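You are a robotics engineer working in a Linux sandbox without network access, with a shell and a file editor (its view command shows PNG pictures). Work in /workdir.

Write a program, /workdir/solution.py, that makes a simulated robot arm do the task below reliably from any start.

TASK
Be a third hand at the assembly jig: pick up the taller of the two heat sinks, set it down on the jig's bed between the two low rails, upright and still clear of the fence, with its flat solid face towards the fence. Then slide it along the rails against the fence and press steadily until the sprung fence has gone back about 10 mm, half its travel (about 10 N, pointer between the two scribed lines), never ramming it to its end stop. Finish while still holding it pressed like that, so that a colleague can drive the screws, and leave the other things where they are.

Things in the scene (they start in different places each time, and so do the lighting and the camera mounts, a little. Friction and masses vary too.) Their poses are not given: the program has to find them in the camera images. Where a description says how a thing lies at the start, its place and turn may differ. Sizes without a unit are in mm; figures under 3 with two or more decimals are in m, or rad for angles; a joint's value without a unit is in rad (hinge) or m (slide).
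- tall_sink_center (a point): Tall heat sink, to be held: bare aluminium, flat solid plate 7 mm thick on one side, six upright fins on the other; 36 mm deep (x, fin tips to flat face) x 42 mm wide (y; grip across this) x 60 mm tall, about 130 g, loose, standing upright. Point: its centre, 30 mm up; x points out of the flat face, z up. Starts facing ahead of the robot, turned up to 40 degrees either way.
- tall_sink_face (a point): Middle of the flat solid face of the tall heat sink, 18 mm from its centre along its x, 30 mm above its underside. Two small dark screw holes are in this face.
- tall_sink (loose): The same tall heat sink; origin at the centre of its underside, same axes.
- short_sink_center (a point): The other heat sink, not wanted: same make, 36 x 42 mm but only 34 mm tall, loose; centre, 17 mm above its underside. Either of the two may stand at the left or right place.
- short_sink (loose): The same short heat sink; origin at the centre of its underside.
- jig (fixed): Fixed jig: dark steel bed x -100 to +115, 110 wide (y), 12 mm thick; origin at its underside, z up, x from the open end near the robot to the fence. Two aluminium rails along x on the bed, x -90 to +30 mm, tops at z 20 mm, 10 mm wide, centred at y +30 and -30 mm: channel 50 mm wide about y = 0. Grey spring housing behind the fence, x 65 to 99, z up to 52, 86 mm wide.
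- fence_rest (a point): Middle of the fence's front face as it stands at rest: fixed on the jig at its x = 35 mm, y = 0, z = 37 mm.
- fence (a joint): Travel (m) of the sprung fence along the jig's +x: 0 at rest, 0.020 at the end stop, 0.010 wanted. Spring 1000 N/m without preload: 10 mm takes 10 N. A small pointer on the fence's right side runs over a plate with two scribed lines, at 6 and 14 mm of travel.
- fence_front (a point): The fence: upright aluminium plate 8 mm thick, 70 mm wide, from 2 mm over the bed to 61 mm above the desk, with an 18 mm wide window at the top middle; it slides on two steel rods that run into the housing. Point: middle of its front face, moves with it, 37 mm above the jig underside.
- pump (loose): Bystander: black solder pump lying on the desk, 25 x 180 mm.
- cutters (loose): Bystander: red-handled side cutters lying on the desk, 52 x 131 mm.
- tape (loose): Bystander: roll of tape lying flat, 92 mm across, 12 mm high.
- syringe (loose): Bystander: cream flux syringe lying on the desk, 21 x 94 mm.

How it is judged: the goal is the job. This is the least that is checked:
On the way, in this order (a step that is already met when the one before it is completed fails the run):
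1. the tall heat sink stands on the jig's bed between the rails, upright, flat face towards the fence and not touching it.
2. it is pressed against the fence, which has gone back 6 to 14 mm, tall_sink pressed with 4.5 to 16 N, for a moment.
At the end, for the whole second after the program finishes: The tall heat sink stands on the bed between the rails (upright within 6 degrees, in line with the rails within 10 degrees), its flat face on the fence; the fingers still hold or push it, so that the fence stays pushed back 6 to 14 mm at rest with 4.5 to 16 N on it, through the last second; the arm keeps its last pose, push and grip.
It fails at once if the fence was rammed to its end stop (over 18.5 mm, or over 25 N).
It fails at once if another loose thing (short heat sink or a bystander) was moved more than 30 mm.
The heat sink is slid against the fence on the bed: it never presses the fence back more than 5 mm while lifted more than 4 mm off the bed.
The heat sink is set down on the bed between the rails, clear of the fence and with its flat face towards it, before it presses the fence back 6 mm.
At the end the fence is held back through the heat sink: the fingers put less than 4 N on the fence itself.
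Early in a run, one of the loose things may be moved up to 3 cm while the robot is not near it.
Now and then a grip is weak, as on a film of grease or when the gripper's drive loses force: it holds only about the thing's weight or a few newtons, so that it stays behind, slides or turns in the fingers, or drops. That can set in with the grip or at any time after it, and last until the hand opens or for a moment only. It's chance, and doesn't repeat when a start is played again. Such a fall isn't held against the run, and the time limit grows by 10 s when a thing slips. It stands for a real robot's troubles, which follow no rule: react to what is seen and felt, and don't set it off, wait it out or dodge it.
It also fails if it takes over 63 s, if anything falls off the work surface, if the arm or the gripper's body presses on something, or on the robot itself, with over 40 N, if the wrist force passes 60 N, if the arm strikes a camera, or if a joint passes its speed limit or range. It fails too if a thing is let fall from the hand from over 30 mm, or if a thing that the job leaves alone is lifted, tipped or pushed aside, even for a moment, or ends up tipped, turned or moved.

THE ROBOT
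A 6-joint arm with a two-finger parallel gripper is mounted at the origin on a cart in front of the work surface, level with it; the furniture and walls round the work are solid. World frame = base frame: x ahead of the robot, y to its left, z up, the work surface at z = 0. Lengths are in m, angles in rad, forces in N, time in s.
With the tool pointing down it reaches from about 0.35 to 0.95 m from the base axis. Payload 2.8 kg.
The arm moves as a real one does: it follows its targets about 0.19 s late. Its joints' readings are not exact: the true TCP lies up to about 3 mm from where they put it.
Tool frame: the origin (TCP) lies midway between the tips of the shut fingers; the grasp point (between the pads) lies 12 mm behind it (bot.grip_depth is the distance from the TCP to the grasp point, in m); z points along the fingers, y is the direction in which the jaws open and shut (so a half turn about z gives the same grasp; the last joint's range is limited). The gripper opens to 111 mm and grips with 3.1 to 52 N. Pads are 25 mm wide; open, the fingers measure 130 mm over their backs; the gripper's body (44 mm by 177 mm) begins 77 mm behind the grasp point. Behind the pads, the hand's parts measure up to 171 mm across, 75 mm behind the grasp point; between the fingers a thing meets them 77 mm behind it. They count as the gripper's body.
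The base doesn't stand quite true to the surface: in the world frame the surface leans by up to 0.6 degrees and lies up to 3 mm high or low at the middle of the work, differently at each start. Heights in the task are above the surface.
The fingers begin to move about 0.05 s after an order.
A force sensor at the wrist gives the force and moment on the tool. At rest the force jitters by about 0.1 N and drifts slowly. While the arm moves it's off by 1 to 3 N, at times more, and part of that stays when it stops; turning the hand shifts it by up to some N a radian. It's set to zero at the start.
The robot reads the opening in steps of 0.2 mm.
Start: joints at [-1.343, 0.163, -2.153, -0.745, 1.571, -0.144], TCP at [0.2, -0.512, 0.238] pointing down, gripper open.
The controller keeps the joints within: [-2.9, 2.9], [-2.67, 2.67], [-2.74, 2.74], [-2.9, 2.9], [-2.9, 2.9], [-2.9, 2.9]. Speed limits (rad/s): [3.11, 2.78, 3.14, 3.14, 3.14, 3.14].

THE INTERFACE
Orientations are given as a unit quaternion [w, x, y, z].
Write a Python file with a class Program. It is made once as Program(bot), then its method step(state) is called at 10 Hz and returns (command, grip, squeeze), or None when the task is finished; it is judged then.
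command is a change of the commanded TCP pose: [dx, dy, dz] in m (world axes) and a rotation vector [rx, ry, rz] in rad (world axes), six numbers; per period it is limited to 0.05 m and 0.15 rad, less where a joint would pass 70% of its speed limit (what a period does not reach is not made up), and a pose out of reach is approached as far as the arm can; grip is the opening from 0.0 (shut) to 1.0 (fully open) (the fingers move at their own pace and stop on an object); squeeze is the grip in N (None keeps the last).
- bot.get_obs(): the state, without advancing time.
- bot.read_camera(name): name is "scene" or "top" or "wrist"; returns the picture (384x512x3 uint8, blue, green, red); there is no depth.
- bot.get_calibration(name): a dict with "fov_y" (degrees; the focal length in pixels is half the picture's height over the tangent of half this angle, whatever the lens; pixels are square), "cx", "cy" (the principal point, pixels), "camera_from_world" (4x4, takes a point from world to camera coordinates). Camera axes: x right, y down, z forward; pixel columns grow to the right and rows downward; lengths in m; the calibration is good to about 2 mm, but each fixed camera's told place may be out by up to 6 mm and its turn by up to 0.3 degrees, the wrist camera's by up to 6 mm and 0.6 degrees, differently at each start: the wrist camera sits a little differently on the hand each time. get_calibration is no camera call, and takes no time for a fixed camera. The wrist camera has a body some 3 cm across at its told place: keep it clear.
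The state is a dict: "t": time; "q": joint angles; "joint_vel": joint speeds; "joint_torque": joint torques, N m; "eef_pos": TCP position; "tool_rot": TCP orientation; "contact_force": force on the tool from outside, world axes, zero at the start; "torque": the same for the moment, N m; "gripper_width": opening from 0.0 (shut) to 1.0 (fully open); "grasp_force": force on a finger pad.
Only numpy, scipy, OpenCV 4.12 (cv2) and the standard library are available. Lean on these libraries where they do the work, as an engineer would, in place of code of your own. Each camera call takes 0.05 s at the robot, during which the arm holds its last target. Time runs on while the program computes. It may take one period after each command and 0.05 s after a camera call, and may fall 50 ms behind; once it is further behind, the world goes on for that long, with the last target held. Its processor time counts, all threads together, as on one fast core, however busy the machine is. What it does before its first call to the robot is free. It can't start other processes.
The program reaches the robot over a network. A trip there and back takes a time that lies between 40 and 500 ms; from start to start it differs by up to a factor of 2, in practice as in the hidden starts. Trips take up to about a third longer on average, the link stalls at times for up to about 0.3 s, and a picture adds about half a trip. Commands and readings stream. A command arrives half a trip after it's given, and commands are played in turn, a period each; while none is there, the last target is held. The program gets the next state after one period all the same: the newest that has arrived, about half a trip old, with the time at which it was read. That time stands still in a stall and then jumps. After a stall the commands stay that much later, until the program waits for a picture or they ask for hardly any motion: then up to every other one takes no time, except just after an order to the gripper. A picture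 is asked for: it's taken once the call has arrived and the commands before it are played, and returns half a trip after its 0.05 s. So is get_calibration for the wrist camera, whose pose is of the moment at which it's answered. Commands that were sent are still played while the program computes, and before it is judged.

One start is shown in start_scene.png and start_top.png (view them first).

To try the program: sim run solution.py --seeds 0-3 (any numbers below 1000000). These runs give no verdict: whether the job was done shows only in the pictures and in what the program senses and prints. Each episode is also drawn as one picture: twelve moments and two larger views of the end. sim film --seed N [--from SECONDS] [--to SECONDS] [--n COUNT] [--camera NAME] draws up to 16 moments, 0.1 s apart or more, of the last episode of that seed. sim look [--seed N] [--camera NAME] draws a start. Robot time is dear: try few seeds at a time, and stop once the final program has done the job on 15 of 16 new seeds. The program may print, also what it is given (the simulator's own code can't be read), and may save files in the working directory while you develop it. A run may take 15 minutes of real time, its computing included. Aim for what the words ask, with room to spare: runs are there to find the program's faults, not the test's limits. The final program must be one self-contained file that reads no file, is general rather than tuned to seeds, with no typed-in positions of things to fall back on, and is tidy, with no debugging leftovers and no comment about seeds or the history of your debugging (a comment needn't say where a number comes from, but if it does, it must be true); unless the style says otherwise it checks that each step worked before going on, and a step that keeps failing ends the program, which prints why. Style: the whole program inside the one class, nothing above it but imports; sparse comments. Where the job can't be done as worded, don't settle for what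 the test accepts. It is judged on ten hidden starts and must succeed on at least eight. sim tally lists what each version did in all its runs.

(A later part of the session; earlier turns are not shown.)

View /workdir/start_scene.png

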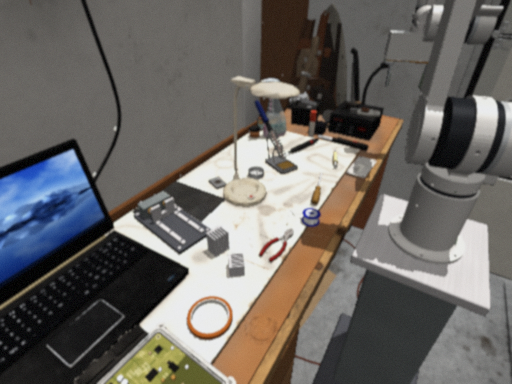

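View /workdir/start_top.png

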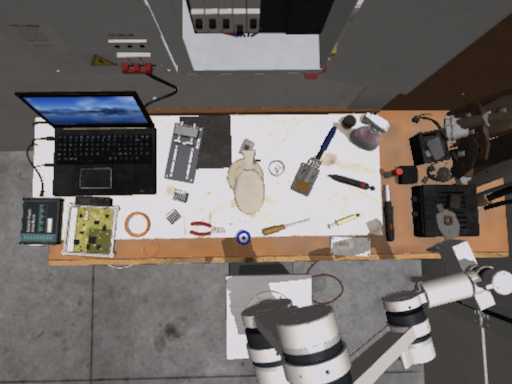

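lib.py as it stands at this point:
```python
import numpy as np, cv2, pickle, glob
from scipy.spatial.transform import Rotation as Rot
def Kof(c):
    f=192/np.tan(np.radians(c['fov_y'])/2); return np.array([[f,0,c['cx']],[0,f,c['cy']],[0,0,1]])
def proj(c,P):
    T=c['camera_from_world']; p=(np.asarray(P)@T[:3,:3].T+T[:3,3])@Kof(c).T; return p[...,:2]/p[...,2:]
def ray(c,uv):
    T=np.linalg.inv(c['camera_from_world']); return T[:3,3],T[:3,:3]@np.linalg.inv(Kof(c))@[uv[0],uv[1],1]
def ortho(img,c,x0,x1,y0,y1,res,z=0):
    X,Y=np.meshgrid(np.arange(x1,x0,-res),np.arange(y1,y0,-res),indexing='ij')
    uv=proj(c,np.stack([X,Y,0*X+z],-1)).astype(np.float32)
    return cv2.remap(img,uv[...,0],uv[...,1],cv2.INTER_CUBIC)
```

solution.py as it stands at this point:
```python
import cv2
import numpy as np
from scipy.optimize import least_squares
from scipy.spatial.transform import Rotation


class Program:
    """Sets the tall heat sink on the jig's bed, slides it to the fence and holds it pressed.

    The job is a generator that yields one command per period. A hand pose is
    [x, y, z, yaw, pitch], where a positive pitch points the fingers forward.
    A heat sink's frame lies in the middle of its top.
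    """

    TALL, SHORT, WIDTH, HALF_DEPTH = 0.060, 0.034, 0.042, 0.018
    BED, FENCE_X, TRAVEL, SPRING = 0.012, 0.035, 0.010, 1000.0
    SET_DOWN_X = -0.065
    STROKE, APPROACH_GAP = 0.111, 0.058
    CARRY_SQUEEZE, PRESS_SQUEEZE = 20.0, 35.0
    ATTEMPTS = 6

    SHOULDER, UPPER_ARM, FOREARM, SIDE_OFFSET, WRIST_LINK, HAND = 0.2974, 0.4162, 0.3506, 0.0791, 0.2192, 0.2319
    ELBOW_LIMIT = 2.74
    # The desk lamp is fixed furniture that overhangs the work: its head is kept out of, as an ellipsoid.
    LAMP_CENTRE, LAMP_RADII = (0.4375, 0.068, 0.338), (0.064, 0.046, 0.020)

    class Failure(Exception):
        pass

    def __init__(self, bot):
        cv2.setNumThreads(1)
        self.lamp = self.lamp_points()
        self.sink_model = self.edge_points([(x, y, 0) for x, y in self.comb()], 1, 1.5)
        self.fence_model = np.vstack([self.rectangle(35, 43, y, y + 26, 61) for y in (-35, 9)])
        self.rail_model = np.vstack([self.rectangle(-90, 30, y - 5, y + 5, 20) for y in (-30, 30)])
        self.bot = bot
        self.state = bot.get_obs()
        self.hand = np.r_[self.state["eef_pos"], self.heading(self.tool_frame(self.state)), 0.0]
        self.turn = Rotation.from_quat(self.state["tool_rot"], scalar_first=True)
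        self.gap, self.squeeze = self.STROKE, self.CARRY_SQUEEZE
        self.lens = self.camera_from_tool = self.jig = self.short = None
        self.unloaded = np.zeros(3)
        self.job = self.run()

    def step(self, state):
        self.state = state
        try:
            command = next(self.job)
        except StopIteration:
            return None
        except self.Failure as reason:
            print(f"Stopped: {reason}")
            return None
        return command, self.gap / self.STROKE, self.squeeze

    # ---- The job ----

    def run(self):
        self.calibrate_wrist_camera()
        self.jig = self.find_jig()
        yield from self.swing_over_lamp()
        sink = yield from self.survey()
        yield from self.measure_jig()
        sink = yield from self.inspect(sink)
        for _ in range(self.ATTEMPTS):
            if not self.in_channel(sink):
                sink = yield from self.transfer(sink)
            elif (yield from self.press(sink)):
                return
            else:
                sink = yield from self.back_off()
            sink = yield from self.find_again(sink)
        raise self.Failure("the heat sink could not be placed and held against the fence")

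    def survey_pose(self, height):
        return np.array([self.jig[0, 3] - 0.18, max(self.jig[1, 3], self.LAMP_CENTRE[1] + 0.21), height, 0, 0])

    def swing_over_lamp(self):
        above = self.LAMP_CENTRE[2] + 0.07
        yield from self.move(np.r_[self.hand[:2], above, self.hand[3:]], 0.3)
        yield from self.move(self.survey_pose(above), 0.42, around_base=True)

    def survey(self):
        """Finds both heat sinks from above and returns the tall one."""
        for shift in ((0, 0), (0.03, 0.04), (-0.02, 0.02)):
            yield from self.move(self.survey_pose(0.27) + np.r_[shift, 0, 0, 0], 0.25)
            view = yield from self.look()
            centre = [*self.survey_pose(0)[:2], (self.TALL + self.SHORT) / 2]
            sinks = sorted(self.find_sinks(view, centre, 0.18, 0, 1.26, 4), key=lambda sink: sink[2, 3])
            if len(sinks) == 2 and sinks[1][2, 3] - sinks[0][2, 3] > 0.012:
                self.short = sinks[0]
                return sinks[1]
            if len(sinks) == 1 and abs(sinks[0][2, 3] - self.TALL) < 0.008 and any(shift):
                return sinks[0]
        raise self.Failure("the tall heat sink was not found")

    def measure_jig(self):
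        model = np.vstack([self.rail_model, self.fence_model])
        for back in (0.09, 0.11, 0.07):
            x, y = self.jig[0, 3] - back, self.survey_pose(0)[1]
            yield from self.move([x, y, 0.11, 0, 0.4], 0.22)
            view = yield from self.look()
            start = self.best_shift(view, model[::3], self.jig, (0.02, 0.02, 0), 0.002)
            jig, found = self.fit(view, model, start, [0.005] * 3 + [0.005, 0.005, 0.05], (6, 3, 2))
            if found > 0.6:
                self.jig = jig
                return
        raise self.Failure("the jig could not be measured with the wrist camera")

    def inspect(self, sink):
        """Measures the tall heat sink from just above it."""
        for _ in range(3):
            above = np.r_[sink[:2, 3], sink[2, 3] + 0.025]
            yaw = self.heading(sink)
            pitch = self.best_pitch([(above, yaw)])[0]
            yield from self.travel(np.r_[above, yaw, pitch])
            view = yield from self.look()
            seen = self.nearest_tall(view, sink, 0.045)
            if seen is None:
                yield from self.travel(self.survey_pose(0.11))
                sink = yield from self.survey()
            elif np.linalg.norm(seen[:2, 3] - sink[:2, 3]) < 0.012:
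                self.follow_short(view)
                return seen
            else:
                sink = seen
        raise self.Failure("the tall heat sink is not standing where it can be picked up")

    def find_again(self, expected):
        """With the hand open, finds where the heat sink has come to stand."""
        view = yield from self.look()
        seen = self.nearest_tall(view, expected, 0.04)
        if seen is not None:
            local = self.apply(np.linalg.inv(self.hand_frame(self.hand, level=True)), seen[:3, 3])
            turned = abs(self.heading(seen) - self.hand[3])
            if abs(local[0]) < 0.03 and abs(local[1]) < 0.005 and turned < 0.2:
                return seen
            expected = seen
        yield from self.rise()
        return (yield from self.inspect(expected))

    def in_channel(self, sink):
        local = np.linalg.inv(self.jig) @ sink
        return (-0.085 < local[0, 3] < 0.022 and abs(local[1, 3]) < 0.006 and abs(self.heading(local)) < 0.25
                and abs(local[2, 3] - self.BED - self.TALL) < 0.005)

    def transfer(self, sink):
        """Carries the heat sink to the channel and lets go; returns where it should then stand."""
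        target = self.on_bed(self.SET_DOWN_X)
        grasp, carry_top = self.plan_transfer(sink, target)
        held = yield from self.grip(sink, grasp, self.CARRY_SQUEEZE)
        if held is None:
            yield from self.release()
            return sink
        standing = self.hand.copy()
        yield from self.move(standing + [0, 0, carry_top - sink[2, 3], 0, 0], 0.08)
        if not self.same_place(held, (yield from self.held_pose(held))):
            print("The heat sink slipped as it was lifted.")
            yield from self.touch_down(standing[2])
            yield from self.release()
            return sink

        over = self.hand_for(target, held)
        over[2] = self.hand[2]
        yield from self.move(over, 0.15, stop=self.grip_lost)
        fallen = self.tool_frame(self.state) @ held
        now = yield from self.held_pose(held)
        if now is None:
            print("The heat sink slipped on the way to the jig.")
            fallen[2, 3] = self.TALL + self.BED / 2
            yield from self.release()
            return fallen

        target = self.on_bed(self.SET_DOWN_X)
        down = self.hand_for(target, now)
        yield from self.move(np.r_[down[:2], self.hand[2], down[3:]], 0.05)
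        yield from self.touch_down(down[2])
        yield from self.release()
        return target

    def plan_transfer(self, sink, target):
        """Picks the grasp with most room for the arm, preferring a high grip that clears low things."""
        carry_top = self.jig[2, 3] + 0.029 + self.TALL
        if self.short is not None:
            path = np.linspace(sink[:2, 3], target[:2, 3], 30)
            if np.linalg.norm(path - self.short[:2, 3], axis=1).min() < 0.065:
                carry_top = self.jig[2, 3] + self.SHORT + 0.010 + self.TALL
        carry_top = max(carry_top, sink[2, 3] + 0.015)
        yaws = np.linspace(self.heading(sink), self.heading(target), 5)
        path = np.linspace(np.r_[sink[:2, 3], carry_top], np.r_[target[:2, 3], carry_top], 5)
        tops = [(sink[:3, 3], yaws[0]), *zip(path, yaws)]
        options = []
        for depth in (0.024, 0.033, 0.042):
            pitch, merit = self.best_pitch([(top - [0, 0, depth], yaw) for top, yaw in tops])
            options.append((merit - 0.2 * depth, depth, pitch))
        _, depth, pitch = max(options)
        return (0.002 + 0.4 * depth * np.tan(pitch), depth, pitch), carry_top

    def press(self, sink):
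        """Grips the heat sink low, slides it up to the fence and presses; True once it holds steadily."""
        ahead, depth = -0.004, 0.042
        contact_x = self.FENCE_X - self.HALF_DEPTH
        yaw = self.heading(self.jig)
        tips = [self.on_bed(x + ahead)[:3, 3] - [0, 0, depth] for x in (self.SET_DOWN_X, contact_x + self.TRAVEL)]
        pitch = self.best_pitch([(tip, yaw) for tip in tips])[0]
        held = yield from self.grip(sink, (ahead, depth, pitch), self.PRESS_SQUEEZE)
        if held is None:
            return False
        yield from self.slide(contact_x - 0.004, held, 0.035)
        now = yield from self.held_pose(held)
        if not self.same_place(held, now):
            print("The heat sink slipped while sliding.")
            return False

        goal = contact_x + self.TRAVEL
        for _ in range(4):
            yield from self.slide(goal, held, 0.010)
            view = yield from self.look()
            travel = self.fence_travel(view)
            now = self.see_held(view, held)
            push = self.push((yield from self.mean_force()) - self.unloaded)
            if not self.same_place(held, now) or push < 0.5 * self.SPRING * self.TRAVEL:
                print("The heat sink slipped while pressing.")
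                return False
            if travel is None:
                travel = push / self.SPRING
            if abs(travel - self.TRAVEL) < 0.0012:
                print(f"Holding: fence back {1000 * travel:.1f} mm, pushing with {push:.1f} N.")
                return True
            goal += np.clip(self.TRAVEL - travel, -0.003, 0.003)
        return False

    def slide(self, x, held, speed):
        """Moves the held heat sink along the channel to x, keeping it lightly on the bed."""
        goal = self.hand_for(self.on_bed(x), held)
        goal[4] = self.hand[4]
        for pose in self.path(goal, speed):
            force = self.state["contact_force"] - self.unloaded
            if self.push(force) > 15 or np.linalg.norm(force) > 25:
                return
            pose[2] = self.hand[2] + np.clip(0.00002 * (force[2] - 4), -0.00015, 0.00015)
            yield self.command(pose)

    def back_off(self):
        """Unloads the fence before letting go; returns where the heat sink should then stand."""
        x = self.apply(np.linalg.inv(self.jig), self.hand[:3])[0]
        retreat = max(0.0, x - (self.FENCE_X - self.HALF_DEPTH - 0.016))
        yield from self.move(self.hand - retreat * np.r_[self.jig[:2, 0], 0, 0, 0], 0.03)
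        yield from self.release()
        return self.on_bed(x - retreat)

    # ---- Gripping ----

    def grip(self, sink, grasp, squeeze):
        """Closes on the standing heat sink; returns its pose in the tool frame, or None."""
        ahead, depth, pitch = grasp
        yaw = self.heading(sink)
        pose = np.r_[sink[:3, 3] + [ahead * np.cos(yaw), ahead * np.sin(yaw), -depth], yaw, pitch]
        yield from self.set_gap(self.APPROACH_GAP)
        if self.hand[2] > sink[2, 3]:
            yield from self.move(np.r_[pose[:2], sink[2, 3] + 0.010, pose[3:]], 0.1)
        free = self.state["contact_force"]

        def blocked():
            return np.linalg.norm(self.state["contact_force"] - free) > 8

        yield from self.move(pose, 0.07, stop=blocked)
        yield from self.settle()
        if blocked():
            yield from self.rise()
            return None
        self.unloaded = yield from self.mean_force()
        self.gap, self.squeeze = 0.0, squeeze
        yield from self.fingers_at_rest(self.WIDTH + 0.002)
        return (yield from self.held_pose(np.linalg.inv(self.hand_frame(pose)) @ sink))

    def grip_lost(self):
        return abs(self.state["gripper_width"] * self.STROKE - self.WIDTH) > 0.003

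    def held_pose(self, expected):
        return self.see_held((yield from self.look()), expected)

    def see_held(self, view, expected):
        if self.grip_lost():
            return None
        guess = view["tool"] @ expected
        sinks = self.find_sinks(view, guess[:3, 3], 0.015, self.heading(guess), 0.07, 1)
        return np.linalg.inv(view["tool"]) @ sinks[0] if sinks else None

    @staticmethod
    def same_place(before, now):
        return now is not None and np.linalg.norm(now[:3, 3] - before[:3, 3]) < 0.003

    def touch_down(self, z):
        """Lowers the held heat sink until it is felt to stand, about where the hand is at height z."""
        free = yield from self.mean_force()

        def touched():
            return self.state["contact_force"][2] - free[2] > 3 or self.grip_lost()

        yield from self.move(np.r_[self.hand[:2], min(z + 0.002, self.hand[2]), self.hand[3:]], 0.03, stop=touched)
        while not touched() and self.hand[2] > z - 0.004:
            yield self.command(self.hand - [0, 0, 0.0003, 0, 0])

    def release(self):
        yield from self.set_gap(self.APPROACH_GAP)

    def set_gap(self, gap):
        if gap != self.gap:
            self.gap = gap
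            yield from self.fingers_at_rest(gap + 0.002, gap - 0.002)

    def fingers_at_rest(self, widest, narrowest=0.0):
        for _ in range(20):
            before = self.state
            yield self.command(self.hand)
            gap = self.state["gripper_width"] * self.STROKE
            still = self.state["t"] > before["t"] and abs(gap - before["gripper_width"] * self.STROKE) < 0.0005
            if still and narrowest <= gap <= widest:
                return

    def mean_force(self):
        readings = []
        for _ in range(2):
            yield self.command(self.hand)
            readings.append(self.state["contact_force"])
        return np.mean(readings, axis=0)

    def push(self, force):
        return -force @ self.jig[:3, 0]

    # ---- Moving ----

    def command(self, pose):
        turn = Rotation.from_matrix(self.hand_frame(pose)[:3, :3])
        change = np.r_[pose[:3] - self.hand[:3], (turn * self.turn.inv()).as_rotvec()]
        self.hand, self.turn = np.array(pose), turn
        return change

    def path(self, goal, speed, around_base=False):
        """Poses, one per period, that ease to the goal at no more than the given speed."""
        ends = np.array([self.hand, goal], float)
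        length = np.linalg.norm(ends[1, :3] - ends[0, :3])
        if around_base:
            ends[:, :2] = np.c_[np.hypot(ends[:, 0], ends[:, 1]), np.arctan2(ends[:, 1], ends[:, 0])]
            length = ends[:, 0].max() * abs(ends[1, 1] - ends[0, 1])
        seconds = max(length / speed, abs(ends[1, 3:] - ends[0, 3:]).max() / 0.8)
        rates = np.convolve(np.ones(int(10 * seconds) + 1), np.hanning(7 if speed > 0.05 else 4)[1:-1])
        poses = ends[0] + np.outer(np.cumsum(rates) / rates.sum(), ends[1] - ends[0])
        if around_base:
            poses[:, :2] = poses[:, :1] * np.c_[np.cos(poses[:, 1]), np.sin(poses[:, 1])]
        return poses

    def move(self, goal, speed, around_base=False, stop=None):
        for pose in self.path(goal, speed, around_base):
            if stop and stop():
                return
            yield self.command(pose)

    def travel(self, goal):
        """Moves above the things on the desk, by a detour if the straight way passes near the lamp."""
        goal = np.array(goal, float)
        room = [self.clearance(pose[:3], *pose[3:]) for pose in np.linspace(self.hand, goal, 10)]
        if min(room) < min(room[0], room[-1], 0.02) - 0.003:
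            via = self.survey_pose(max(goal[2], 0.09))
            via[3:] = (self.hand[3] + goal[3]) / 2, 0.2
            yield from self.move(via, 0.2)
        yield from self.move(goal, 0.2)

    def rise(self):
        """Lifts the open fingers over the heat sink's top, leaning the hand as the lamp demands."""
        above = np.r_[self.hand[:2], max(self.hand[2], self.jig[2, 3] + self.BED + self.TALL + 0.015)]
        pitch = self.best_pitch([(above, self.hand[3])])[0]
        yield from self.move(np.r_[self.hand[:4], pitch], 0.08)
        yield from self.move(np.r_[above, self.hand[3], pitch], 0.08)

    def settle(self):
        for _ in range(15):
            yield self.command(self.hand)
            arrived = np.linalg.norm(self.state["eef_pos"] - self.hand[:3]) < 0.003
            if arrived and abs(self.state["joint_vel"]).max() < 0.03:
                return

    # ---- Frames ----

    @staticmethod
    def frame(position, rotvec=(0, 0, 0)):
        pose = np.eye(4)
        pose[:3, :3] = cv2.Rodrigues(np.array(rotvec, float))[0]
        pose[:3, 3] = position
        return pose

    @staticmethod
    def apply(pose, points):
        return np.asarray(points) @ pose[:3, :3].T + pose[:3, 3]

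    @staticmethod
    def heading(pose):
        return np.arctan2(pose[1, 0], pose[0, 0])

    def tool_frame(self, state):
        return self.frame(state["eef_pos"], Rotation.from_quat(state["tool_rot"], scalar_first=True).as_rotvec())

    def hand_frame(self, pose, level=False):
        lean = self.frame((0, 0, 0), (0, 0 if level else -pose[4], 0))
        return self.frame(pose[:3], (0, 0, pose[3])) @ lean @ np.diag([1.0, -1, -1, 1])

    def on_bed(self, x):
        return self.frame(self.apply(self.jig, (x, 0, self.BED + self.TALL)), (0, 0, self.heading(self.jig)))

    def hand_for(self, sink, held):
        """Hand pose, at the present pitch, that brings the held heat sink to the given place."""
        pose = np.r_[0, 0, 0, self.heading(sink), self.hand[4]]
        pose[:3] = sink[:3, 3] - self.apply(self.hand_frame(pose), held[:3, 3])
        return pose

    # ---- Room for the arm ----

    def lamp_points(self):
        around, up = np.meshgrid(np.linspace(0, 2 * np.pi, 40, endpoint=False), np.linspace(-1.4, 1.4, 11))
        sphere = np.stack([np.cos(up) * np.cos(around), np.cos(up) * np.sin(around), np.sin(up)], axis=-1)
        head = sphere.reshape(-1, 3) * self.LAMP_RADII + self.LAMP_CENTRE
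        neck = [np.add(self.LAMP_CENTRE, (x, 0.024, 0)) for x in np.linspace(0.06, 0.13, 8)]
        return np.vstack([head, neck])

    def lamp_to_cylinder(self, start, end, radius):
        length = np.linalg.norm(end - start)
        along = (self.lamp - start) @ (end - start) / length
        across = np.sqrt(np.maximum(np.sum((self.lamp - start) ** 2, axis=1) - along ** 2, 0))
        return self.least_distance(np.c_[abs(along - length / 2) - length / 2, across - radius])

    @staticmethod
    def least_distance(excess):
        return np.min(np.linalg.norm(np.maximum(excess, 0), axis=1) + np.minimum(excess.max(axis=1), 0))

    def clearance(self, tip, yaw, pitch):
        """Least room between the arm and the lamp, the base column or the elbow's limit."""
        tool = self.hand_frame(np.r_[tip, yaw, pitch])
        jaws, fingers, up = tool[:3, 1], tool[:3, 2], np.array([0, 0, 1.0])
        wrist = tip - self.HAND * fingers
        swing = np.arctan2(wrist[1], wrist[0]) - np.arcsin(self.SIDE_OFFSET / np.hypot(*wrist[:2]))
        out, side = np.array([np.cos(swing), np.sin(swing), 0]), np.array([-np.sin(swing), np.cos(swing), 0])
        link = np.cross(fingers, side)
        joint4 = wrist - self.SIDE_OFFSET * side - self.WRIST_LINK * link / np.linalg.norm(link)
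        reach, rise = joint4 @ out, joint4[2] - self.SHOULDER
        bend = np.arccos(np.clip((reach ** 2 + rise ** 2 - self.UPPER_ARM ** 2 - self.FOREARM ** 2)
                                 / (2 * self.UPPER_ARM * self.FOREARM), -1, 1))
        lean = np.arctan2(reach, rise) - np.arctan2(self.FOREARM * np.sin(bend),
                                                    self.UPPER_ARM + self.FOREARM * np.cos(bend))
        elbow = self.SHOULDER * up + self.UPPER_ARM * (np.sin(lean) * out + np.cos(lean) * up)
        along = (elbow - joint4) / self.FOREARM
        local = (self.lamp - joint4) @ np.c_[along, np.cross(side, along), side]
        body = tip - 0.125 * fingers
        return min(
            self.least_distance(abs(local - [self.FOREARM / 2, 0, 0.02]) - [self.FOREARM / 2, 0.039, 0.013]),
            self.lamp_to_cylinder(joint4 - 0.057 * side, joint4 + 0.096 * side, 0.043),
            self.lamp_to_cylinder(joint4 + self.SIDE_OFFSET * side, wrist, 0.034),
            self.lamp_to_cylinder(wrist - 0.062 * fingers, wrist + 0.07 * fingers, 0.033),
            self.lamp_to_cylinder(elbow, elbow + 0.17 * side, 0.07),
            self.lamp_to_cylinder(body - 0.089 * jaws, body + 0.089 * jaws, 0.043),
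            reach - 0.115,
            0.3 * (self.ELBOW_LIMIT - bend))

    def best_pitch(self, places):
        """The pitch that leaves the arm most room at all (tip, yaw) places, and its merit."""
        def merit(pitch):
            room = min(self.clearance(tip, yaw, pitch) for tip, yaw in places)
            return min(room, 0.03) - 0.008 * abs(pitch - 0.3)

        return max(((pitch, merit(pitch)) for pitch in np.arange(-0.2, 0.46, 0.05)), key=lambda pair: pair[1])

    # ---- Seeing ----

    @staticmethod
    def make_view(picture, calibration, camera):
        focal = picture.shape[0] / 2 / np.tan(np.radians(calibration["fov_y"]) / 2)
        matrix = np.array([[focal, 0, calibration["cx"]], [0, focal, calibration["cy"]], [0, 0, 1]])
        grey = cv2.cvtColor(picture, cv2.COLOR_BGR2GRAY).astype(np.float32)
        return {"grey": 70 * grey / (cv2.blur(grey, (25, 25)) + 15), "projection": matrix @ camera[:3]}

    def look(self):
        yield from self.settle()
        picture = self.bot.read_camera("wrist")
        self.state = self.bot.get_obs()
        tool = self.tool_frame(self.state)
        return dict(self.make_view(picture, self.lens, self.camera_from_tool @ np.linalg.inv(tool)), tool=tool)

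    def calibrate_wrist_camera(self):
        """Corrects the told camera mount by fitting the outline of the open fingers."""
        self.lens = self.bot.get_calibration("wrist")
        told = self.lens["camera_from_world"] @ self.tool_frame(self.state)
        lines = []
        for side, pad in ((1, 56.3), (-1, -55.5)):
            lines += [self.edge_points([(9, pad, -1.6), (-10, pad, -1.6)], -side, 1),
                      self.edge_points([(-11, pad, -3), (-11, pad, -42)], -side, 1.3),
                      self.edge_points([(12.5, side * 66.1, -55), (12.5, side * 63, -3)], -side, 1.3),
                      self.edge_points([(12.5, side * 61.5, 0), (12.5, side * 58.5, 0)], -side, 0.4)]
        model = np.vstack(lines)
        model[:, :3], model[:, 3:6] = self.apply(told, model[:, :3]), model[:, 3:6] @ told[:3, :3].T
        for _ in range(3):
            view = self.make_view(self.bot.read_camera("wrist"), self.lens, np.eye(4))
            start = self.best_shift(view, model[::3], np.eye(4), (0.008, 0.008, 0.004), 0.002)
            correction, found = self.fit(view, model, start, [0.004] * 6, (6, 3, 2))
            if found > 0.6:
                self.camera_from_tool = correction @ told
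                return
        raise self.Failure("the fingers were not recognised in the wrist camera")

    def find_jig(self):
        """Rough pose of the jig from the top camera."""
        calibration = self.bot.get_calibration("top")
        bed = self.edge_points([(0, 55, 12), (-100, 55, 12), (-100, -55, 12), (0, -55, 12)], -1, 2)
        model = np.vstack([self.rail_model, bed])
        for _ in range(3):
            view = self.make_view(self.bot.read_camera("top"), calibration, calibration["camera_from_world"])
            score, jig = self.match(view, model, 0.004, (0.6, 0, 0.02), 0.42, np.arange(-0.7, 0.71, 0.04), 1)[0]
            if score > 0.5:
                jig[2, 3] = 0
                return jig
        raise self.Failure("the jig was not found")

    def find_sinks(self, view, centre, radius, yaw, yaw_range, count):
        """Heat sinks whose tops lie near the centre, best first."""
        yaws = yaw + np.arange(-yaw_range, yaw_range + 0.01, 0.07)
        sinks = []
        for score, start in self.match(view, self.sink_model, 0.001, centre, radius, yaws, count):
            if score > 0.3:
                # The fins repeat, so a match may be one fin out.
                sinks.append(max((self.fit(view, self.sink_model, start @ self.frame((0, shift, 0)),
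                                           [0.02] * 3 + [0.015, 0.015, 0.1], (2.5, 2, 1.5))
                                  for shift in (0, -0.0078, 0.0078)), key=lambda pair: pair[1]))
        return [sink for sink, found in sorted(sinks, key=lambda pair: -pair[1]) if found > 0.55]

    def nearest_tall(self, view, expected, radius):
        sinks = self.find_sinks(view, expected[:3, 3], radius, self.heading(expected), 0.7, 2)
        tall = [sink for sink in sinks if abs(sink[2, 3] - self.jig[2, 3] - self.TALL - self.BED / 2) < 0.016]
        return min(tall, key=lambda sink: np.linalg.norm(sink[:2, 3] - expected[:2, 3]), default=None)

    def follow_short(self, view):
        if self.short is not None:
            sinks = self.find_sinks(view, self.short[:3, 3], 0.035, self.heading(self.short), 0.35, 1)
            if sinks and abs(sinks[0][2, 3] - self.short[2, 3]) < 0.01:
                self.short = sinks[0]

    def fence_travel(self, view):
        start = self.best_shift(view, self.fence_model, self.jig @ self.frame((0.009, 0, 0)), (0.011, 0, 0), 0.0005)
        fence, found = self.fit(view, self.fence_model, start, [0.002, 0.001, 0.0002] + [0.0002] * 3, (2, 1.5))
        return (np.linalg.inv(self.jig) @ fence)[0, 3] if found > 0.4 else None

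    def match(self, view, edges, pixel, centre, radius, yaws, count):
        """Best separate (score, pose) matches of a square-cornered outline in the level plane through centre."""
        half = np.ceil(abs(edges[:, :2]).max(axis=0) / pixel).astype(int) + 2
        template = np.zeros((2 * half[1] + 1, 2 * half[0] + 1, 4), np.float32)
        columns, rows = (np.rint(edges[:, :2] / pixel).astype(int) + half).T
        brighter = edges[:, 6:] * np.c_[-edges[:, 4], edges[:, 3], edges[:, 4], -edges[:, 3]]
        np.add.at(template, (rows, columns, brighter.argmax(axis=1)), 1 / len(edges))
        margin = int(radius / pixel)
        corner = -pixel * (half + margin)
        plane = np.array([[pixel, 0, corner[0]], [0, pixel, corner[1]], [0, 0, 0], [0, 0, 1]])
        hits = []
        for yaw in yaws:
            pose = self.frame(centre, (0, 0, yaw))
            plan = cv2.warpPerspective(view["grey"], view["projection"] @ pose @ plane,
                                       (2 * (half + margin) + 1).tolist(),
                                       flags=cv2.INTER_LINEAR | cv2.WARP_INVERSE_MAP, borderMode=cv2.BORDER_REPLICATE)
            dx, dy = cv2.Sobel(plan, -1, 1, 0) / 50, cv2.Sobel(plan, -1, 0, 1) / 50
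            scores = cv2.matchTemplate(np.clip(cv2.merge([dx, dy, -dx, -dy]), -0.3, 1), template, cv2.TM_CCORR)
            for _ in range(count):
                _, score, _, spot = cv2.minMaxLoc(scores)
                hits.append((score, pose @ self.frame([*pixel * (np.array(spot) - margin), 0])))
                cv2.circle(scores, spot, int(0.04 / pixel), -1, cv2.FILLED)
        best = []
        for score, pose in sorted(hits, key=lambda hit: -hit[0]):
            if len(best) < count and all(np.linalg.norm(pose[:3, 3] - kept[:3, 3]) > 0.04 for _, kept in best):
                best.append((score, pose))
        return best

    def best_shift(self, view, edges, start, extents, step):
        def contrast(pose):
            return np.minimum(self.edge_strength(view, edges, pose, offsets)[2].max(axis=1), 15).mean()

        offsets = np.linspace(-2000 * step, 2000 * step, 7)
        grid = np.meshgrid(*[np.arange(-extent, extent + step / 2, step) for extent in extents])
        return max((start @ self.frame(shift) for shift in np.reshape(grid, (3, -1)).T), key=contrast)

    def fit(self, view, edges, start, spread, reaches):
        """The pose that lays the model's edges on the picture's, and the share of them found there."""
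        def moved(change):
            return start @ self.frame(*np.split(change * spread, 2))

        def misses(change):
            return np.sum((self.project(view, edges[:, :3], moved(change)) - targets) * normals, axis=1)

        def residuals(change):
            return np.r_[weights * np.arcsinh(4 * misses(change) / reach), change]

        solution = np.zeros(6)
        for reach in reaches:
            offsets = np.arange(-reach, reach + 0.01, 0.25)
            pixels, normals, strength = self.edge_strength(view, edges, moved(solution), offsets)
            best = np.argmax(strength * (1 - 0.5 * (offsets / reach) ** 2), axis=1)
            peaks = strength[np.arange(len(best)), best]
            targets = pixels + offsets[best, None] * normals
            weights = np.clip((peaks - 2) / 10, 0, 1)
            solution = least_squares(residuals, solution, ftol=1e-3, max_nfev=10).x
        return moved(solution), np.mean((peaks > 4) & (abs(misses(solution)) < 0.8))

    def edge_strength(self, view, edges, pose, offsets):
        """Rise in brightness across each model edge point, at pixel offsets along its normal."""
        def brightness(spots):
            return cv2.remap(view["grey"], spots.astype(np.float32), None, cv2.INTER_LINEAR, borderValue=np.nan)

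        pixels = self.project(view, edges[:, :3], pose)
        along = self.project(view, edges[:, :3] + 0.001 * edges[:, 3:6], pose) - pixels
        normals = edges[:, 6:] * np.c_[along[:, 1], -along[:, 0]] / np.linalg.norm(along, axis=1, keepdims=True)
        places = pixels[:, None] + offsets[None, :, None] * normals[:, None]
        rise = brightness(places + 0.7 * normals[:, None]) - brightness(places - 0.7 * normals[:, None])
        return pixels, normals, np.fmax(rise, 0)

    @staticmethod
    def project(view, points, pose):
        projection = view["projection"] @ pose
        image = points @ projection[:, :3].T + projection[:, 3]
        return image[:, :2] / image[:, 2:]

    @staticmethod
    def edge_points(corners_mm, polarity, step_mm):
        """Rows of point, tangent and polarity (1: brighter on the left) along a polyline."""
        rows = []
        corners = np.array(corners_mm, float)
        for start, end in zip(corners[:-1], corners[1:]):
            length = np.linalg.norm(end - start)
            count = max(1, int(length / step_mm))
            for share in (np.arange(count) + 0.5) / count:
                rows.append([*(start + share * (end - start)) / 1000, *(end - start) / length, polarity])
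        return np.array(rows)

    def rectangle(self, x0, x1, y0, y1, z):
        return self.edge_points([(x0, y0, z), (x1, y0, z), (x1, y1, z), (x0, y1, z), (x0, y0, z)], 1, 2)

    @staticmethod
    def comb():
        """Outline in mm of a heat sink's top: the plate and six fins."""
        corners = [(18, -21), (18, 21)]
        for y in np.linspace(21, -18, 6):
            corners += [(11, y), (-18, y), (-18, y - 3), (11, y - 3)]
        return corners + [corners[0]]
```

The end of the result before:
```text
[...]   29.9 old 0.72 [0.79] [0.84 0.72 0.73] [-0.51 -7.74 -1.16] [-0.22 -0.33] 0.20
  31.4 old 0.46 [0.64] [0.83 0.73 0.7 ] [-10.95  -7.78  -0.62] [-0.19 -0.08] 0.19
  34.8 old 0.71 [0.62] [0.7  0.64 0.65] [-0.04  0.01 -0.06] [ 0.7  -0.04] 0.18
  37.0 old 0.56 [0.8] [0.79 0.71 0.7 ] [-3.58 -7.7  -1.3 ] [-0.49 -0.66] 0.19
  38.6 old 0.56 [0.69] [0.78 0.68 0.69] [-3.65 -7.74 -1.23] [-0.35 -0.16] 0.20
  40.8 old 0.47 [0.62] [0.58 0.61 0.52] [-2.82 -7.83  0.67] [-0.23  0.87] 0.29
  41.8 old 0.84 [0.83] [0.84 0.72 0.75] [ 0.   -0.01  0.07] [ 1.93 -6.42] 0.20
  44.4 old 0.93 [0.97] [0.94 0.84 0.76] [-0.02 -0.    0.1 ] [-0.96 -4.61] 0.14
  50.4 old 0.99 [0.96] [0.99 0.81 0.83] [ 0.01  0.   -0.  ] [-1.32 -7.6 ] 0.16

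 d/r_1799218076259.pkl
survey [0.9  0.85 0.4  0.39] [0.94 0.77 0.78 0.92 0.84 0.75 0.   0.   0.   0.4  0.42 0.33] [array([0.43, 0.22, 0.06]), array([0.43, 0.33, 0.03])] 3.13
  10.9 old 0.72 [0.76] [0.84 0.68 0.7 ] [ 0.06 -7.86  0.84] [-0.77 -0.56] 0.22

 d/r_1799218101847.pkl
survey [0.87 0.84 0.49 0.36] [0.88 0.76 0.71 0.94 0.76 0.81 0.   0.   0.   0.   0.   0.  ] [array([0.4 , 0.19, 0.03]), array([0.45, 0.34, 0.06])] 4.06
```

```bash
cd /workdir; python3 - <<'E'
from lib import *
out=[]
for f,i in (('1799218002843',2),('1799218002843',3),('1799218002666',4),('1799218002843',7)):
    v=pickle.load(open(f'd/r_{f}.pkl','rb'))['views'][i];im=cv2.imdecode(v['jpg'],1)
    out.append(cv2.resize(im[60:330,100:400],None,fx=3,fy=3,interpolation=cv2.INTER_CUBIC))
cv2.imwrite('pics/o.png',np.vstack([np.hstack(out[:2]),np.hstack(out[2:])]))
E
```

View /workdir/pics/o.png

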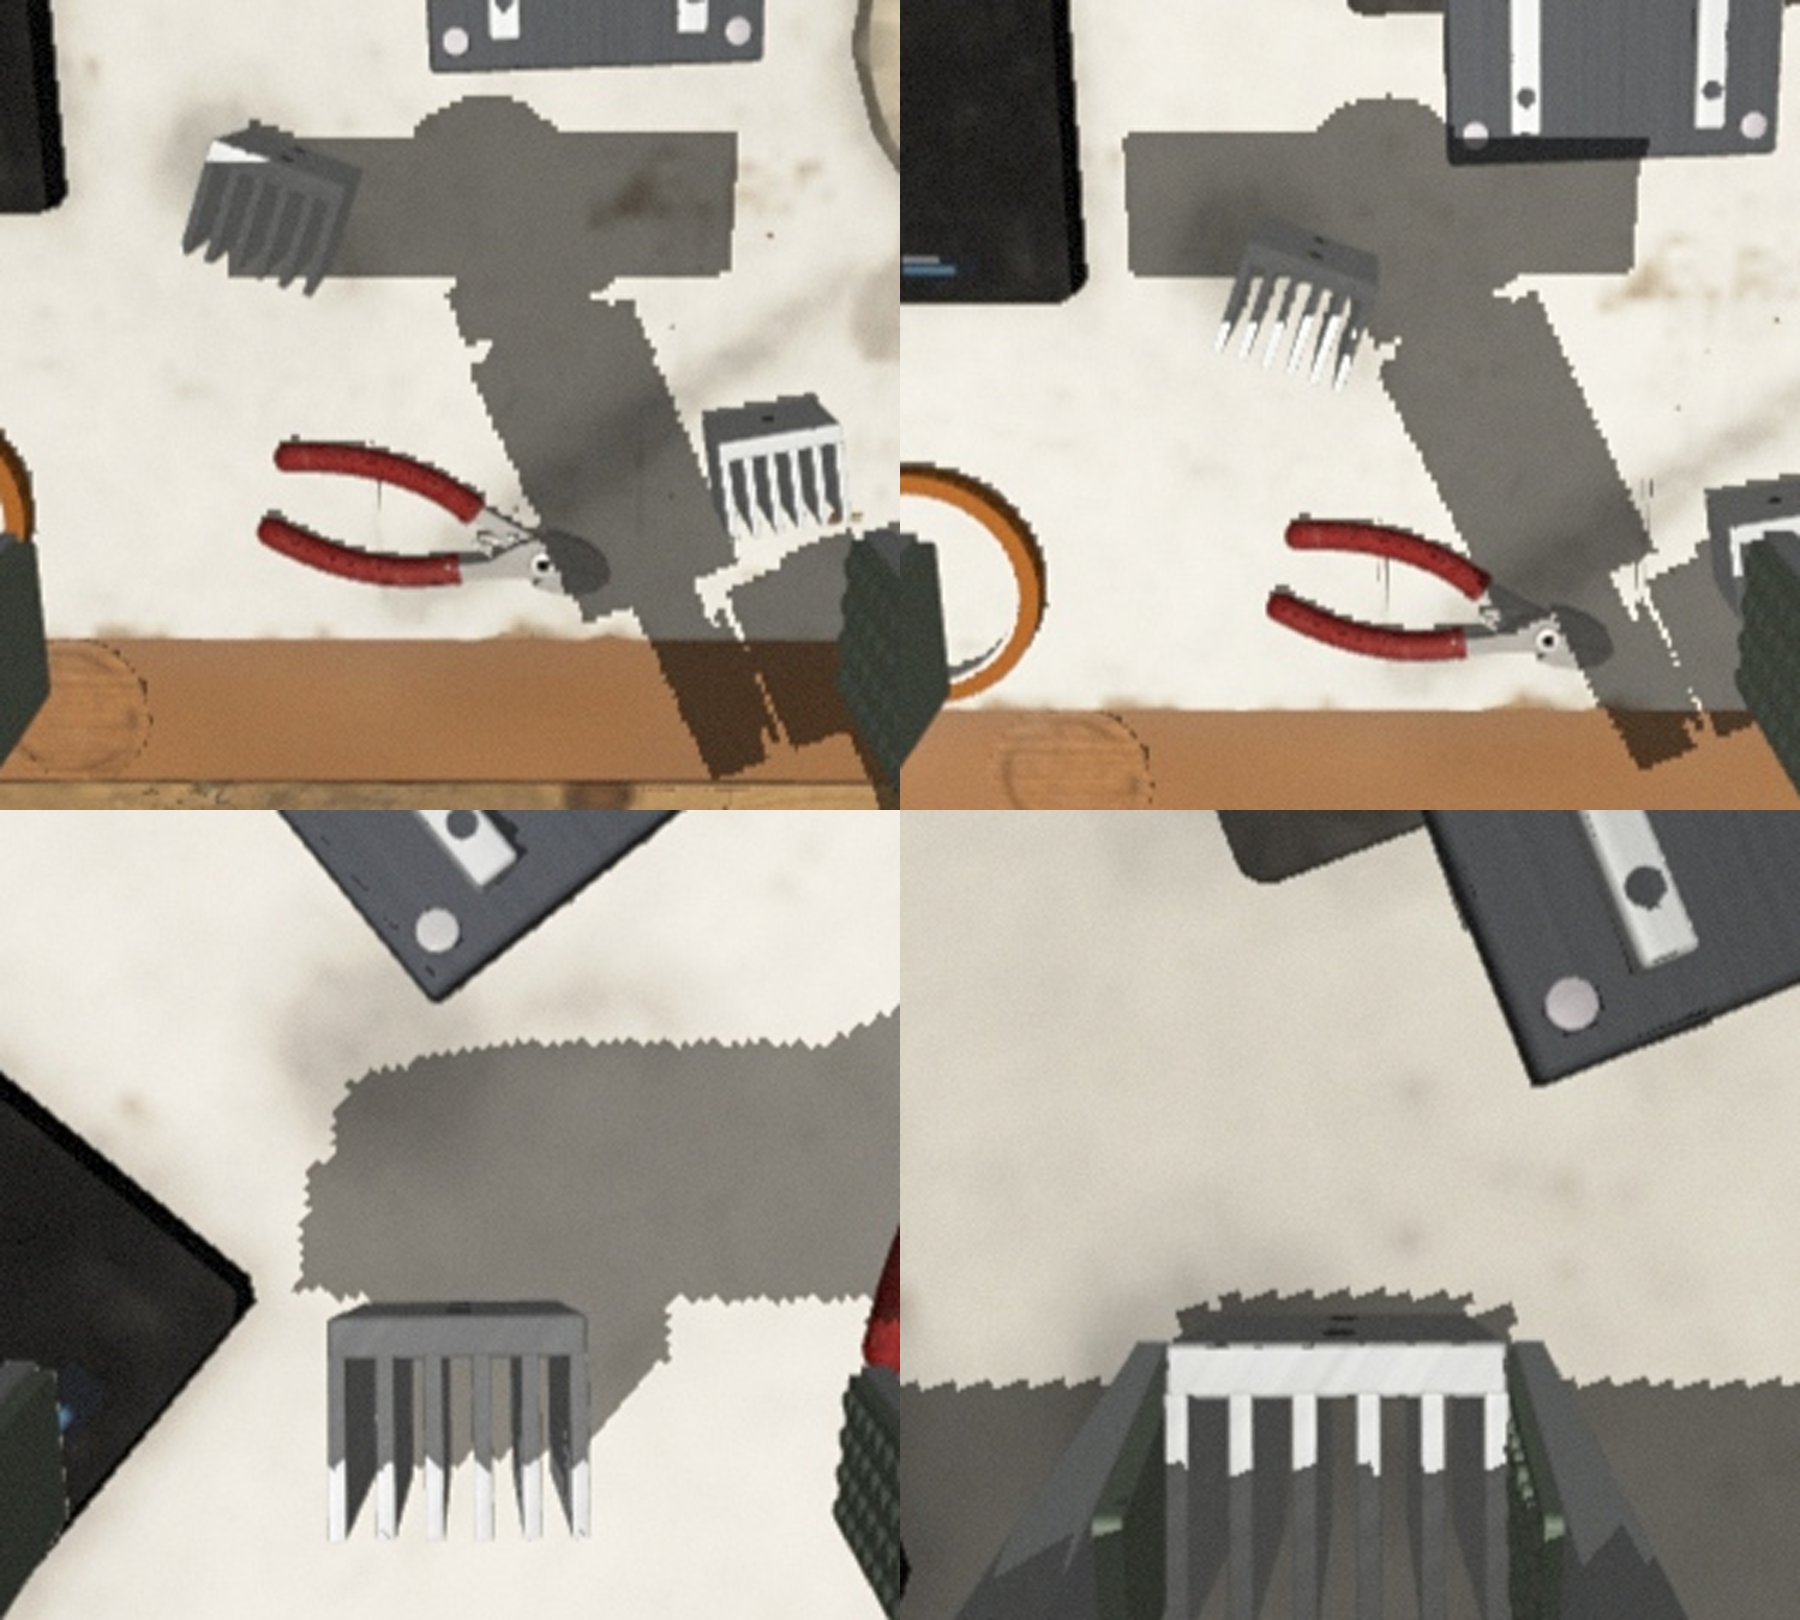

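```bash
cd /workdir; python3 - <<'E'
s=open('solution.py').read()
def between(a,b,new):
    global s
    i=s.index(a);j=s.index(b,i);s=s[:i]+new+s[j:]
def rep(a,b):
    global s
    assert s.count(a)>=1,a
    s=s.replace(a,b)
rep("""70 * grey / (cv2.blur(grey, (25, 25)) + 15)""","grey + 15")
between("        template = np.zeros((2 * half","        margin =",'''        columns, rows = (np.rint(edges[:, :2] / pixel).astype(int) + half).T
        templates = np.zeros((2, 2 * half[1] + 1, 2 * half[0] + 1), np.float32)
        for template, brighter in zip(templates, (-edges[:, 4], edges[:, 3])):
            np.add.at(template, (rows, columns), edges[:, 6] * brighter / len(edges))
        shade = np.log(view["grey"])
''')
between("            plan = cv2.warpP","            for _ in range(count)",'''            plan = cv2.warpPerspective(shade, view["projection"] @ pose @ plane, (2 * (half + margin) + 1).tolist(),
                                       flags=cv2.INTER_LINEAR | cv2.WARP_INVERSE_MAP, borderMode=cv2.BORDER_REPLICATE)
            scores = sum(cv2.matchTemplate(np.clip(cv2.Sobel(plan, -1, *axis, scale=3), -1, 1), template, cv2.TM_CCORR)
                         for axis, template in zip(((1, 0), (0, 1)), templates))
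''')
between("    def edge_strength","    @staticmethod\n    def project",'''    def edge_strength(self, view, edges, pose, offsets):
        """Rise in brightness, in per cent, across each model edge point at pixel offsets along its normal."""
        def brightness(spots):
            return np.mean([cv2.remap(view["grey"], np.float32(spots + shift * along[:, None]), None,
                                      cv2.INTER_LINEAR, borderMode=cv2.BORDER_REPLICATE) for shift in (-1, 0, 1)], axis=0)

        pixels = self.project(view, edges[:, :3], pose)
        along = self.project(view, edges[:, :3] + 0.001 * edges[:, 3:6], pose) - pixels
        along /= np.linalg.norm(along, axis=1, keepdims=True)
        normals = edges[:, 6:] * np.c_[along[:, 1], -along[:, 0]]
        places = pixels[:, None] + offsets[None, :, None] * normals[:, None]
        inside, outside = brightness(places + 0.7 * normals[:, None]), brightness(places - 0.7 * normals[:, None])
        return pixels, normals, 100 * (inside - outside) / inside.mean(axis=1, keepdims=True)

''')
rep("""        return moved(solution), np.mean((peaks > 4) & (abs(misses(solution)) < 0.8))""","""        offsets = np.arange(-1.5, 1.51, 0.25)
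        strength = self.edge_strength(view, edges, moved(solution), offsets)[2]
        found = [(rise.max(axis=1) > 4.5) & (abs(offsets[rise.argmax(axis=1)]) < 0.8) for rise in (strength, -strength)]
        return moved(solution), np.mean(np.maximum(found[0], 0.7 * found[1]))""")
rep("if score > 0.3:","if score > 0.2:")
open('solution.py','w').write(s)
E
python3 t4.py jig | cut -c1-260
```

```text
10 [576.79 296.95  -0.18   0.98   0.18] 11 [610.38 303.53  -0.26   0.9    0.16] 12 [610.05 233.98  -0.18   0.74   0.14]
13 [579.66 285.63  -0.14   0.97   0.2 ] 14 [583.99 291.53   0.22   0.94   0.22] 15 [579.21 295.27  -0.26   0.97   0.21]
16 [564.67 288.97  -0.1    1.     0.21] 17 [601.28 264.03  -0.02   0.9    0.21] 18 [595.16 271.6   -0.22   0.95   0.21]
19 [578.43 307.89  -0.26   1.     0.19] 20 [553.85 307.14   0.02   1.     0.21] 21 [598.23 303.71  -0.22   0.94   0.17]
22 [590.32 283.86   0.02   0.92   0.19] 23 [604.65 233.64  -0.14   0.77   0.2 ] 24 [603.04 248.11   0.02   0.77   0.21]
25 [602.17 236.29  -0.06   0.79   0.19] 26 [605.08 269.86   0.1    0.87   0.23] 27 [614.03 300.1   -0.1    0.88   0.21]
28 [599.88 237.76  -0.22   0.78   0.2 ] 29 [583.06 281.11  -0.14   0.96   0.2 ] 30 [610.8  260.27   0.02   0.89   0.19]
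31 [616.8  239.71  -0.02   0.7    0.2 ] 32 [586.57 306.87  -0.1    0.94   0.2 ] 33 [608.56 261.36  -0.14   0.84   0.2 ]
34 [601.73 304.65   0.06   0.89   0.22] 35 [597.04 269.86   0.22   0.85   0.23] 36 [615.11 251.55  -0.06   0.71   0.21]
37 [613.71 305.37   0.06   0.86   0.19] 38 [613.84 308.34   0.02   0.86   0.21] 39 [614.83 308.06  -0.1    0.88   0.22]
40 [599.6  231.9   -0.26   0.8    0.21] 41 [606.23 299.8    0.14   0.9    0.22] 42 [554.54 252.72   0.1    0.98   0.22]
43 [568.85 278.38   0.14   0.96   0.23] 44 [586.78 298.64   0.26   0.94   0.23] 45 [604.61 265.11   0.18   0.78   0.23]
46 [606.72 264.19   0.02   0.86   0.22] 47 [594.33 304.58  -0.22   0.94   0.23] 48 [596.73 273.04   0.1    0.9    0.23]
49 [608.37 260.97   0.06   0.75   0.19] 50 [553.52 252.54   0.26   0.97   0.19] 51 [544.01 290.66  -0.14   1.     0.17]
52 [591.34 263.07  -0.26   0.96   0.19] 53 [574.85 314.08   0.22   0.94   0.19] 54 [565.67 302.08   0.1    0.97   0.22]
55 [551.12 234.05  -0.1    1.     0.22] 56 [563.69 281.78   0.1    0.97   0.21] 57 [571.85 320.41  -0.1    0.98   0.16]

 d/r_1799217791479.pkl
survey [0.8  0.76 0.45 0.31] [0.91 0.73 0.8  0.93 0.75 0.78 0.47 0.45 0.38 0.41 0.33 0.43] [array([0.36, 0.15, 0.03]), array([0.45, 0.26, 0.06])] 0.76

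 d/r_1799217792202.pkl
survey [0.93 0.86 0.45 0.36] [0.94 0.8  0.77 0.95 0.77 0.77 0.59 0.48 0.59 0.64 0.58 0.63] [array([0.44, 0.18, 0.04]), array([0.41, 0.38, 0.06]), array([0.63, 0.43, 0.05]), array([0.59, 0.28, 0.07])] 0.80

 d/r_1799218002666.pkl
survey [0.86 0.79 0.44 0.4 ] [0.79 0.64 0.66 0.92 0.74 0.83 0.54 0.5  0.48 0.66 0.62 0.64] [array([0.4 , 0.18, 0.03]), array([0.41, 0.4 , 0.06]), array([0.56, 0.44, 0.04])] 0.81
  11.1 old 0.40 [0.33] [0.52 0.64 0.44] [ 0.02 -7.9   0.79] [0.48 0.27] 0.14
  17.3 old 0.42 [0.34] [0.55 0.7  0.48] [  0.15 -15.77   2.06] [-0.11  0.18] 0.12
  23.6 old 0.42 [0.38] [0.73 0.61 0.6 ] [  0.13 -15.77   2.24] [ 0.14 -0.2 ] 0.14
  27.0 old 0.95 [0.93] [0.95 0.77 0.81] [ 0.2  -0.18 -0.9 ] [-1.05 -0.9 ] 0.08

 d/r_1799218002843.pkl
survey [0.74 0.64 0.41 0.39] [0.84 0.69 0.78 0.67 0.55 0.8  0.47 0.31 0.42 0.7  0.55 0.74] [array([0.37, 0.17, 0.03]), array([0.46, 0.34, 0.05]), array([0.59, 0.44, 0.04])] 1.04
  7.6 old 0.35 [0.45] [0.67 0.65 0.56] [ -3.25 -15.39  -9.02] [-0.23  0.08] 0.12
  17.4 old 0.71 [0.69] [0.75 0.64 0.64] [-0.05 -0.02  0.32] [-1.64 -0.88] 0.14
  18.9 old 0.68 [0.63] [0.74 0.63 0.66] [-0.09  0.01  0.35] [-1.84 -0.81] 0.10

 d/r_1799218002982.pkl
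survey [0.95 0.82 0.48 0.3 ] [0.97 0.8  0.84 0.91 0.73 0.79 0.43 0.52 0.4  0.41 0.26 0.45] [array([0.38, 0.26, 0.06]), array([0.41, 0.17, 0.04])] 0.77

 d/r_1799218003372.pkl
survey [0.89 0.73 0.44 0.41] [0.9  0.75 0.81 0.82 0.66 0.69 0.8  0.7  0.77 0.79 0.7  0.76] [array([0.37, 0.23, 0.06]), array([0.39, 0.38, 0.03]), array([0.52, 0.42, 0.07]), array([0.56, 0.42, 0.06])] 0.86
  15.5 old 0.73 [0.8] [0.9  0.78 0.77] [-0.48 -7.76 -1.06] [-0.32 -0.  ] 0.14
  17.0 old 0.45 [0.66] [0.9  0.8  0.75] [-11.45  -7.76  -0.9 ] [-0.   -0.47] 0.14
  22.8 old 0.73 [0.78] [0.89 0.77 0.77] [-0.47 -7.77 -1.1 ] [-0.06  0.23] 0.14
  24.3 old 0.46 [0.7] [0.87 0.78 0.73] [-11.33  -7.81  -0.74] [ 0.01 -0.07] 0.12
  29.9 old 0.72 [0.78] [0.9  0.78 0.75] [-0.54 -7.75 -1.23] [-0.31 -0.12] 0.10
  31.4 old 0.46 [0.63] [0.91 0.79 0.77] [-10.98  -7.8   -0.66] [-0.25 -0.02] 0.13
  37.0 old 0.56 [0.81] [0.87 0.77 0.75] [-3.63 -7.71 -1.46] [-0.63 -0.36] 0.11
  38.6 old 0.56 [0.65] [0.88 0.78 0.76] [-3.65 -7.74 -1.3 ] [-0.16 -0.  ] 0.11
  40.8 old 0.47 [0.54] [0.56 0.71 0.44] [-2.81 -7.83  0.69] [-0.13  0.98] 0.17
  41.8 old 0.84 [0.78] [0.89 0.76 0.79] [-0.   -0.02  0.13] [ 1.85 -6.37] 0.17
  44.4 old 0.93 [0.97] [0.93 0.83 0.81] [-0.05  0.01  0.04] [-1.16 -4.76] 0.16
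  50.4 old 0.99 [0.97] [0.97 0.77 0.8 ] [-0. -0. -0.] [-1.31 -7.58] 0.20

 d/r_1799218076259.pkl
survey [0.9  0.81 0.44 0.41] [0.89 0.72 0.78 0.9  0.83 0.73 0.54 0.41 0.67 0.48 0.5  0.44] [array([0.43, 0.33, 0.04]), array([0.43, 0.22, 0.06]), array([0.59, 0.42, 0.04])] 1.11
  10.9 old 0.72 [0.69] [0.86 0.68 0.71] [ 0.02 -7.85  0.73] [-0.82 -0.62] 0.10

 d/r_1799218101847.pkl
survey [0.83 0.8  0.55 0.38] [0.95 0.82 0.77 0.94 0.77 0.83 0.65 0.64 0.7  0.4  0.46 0.37] [array([0.45, 0.34, 0.06]), array([0.4 , 0.19, 0.03]), array([0.61, 0.45, 0.02])] 0.68
```

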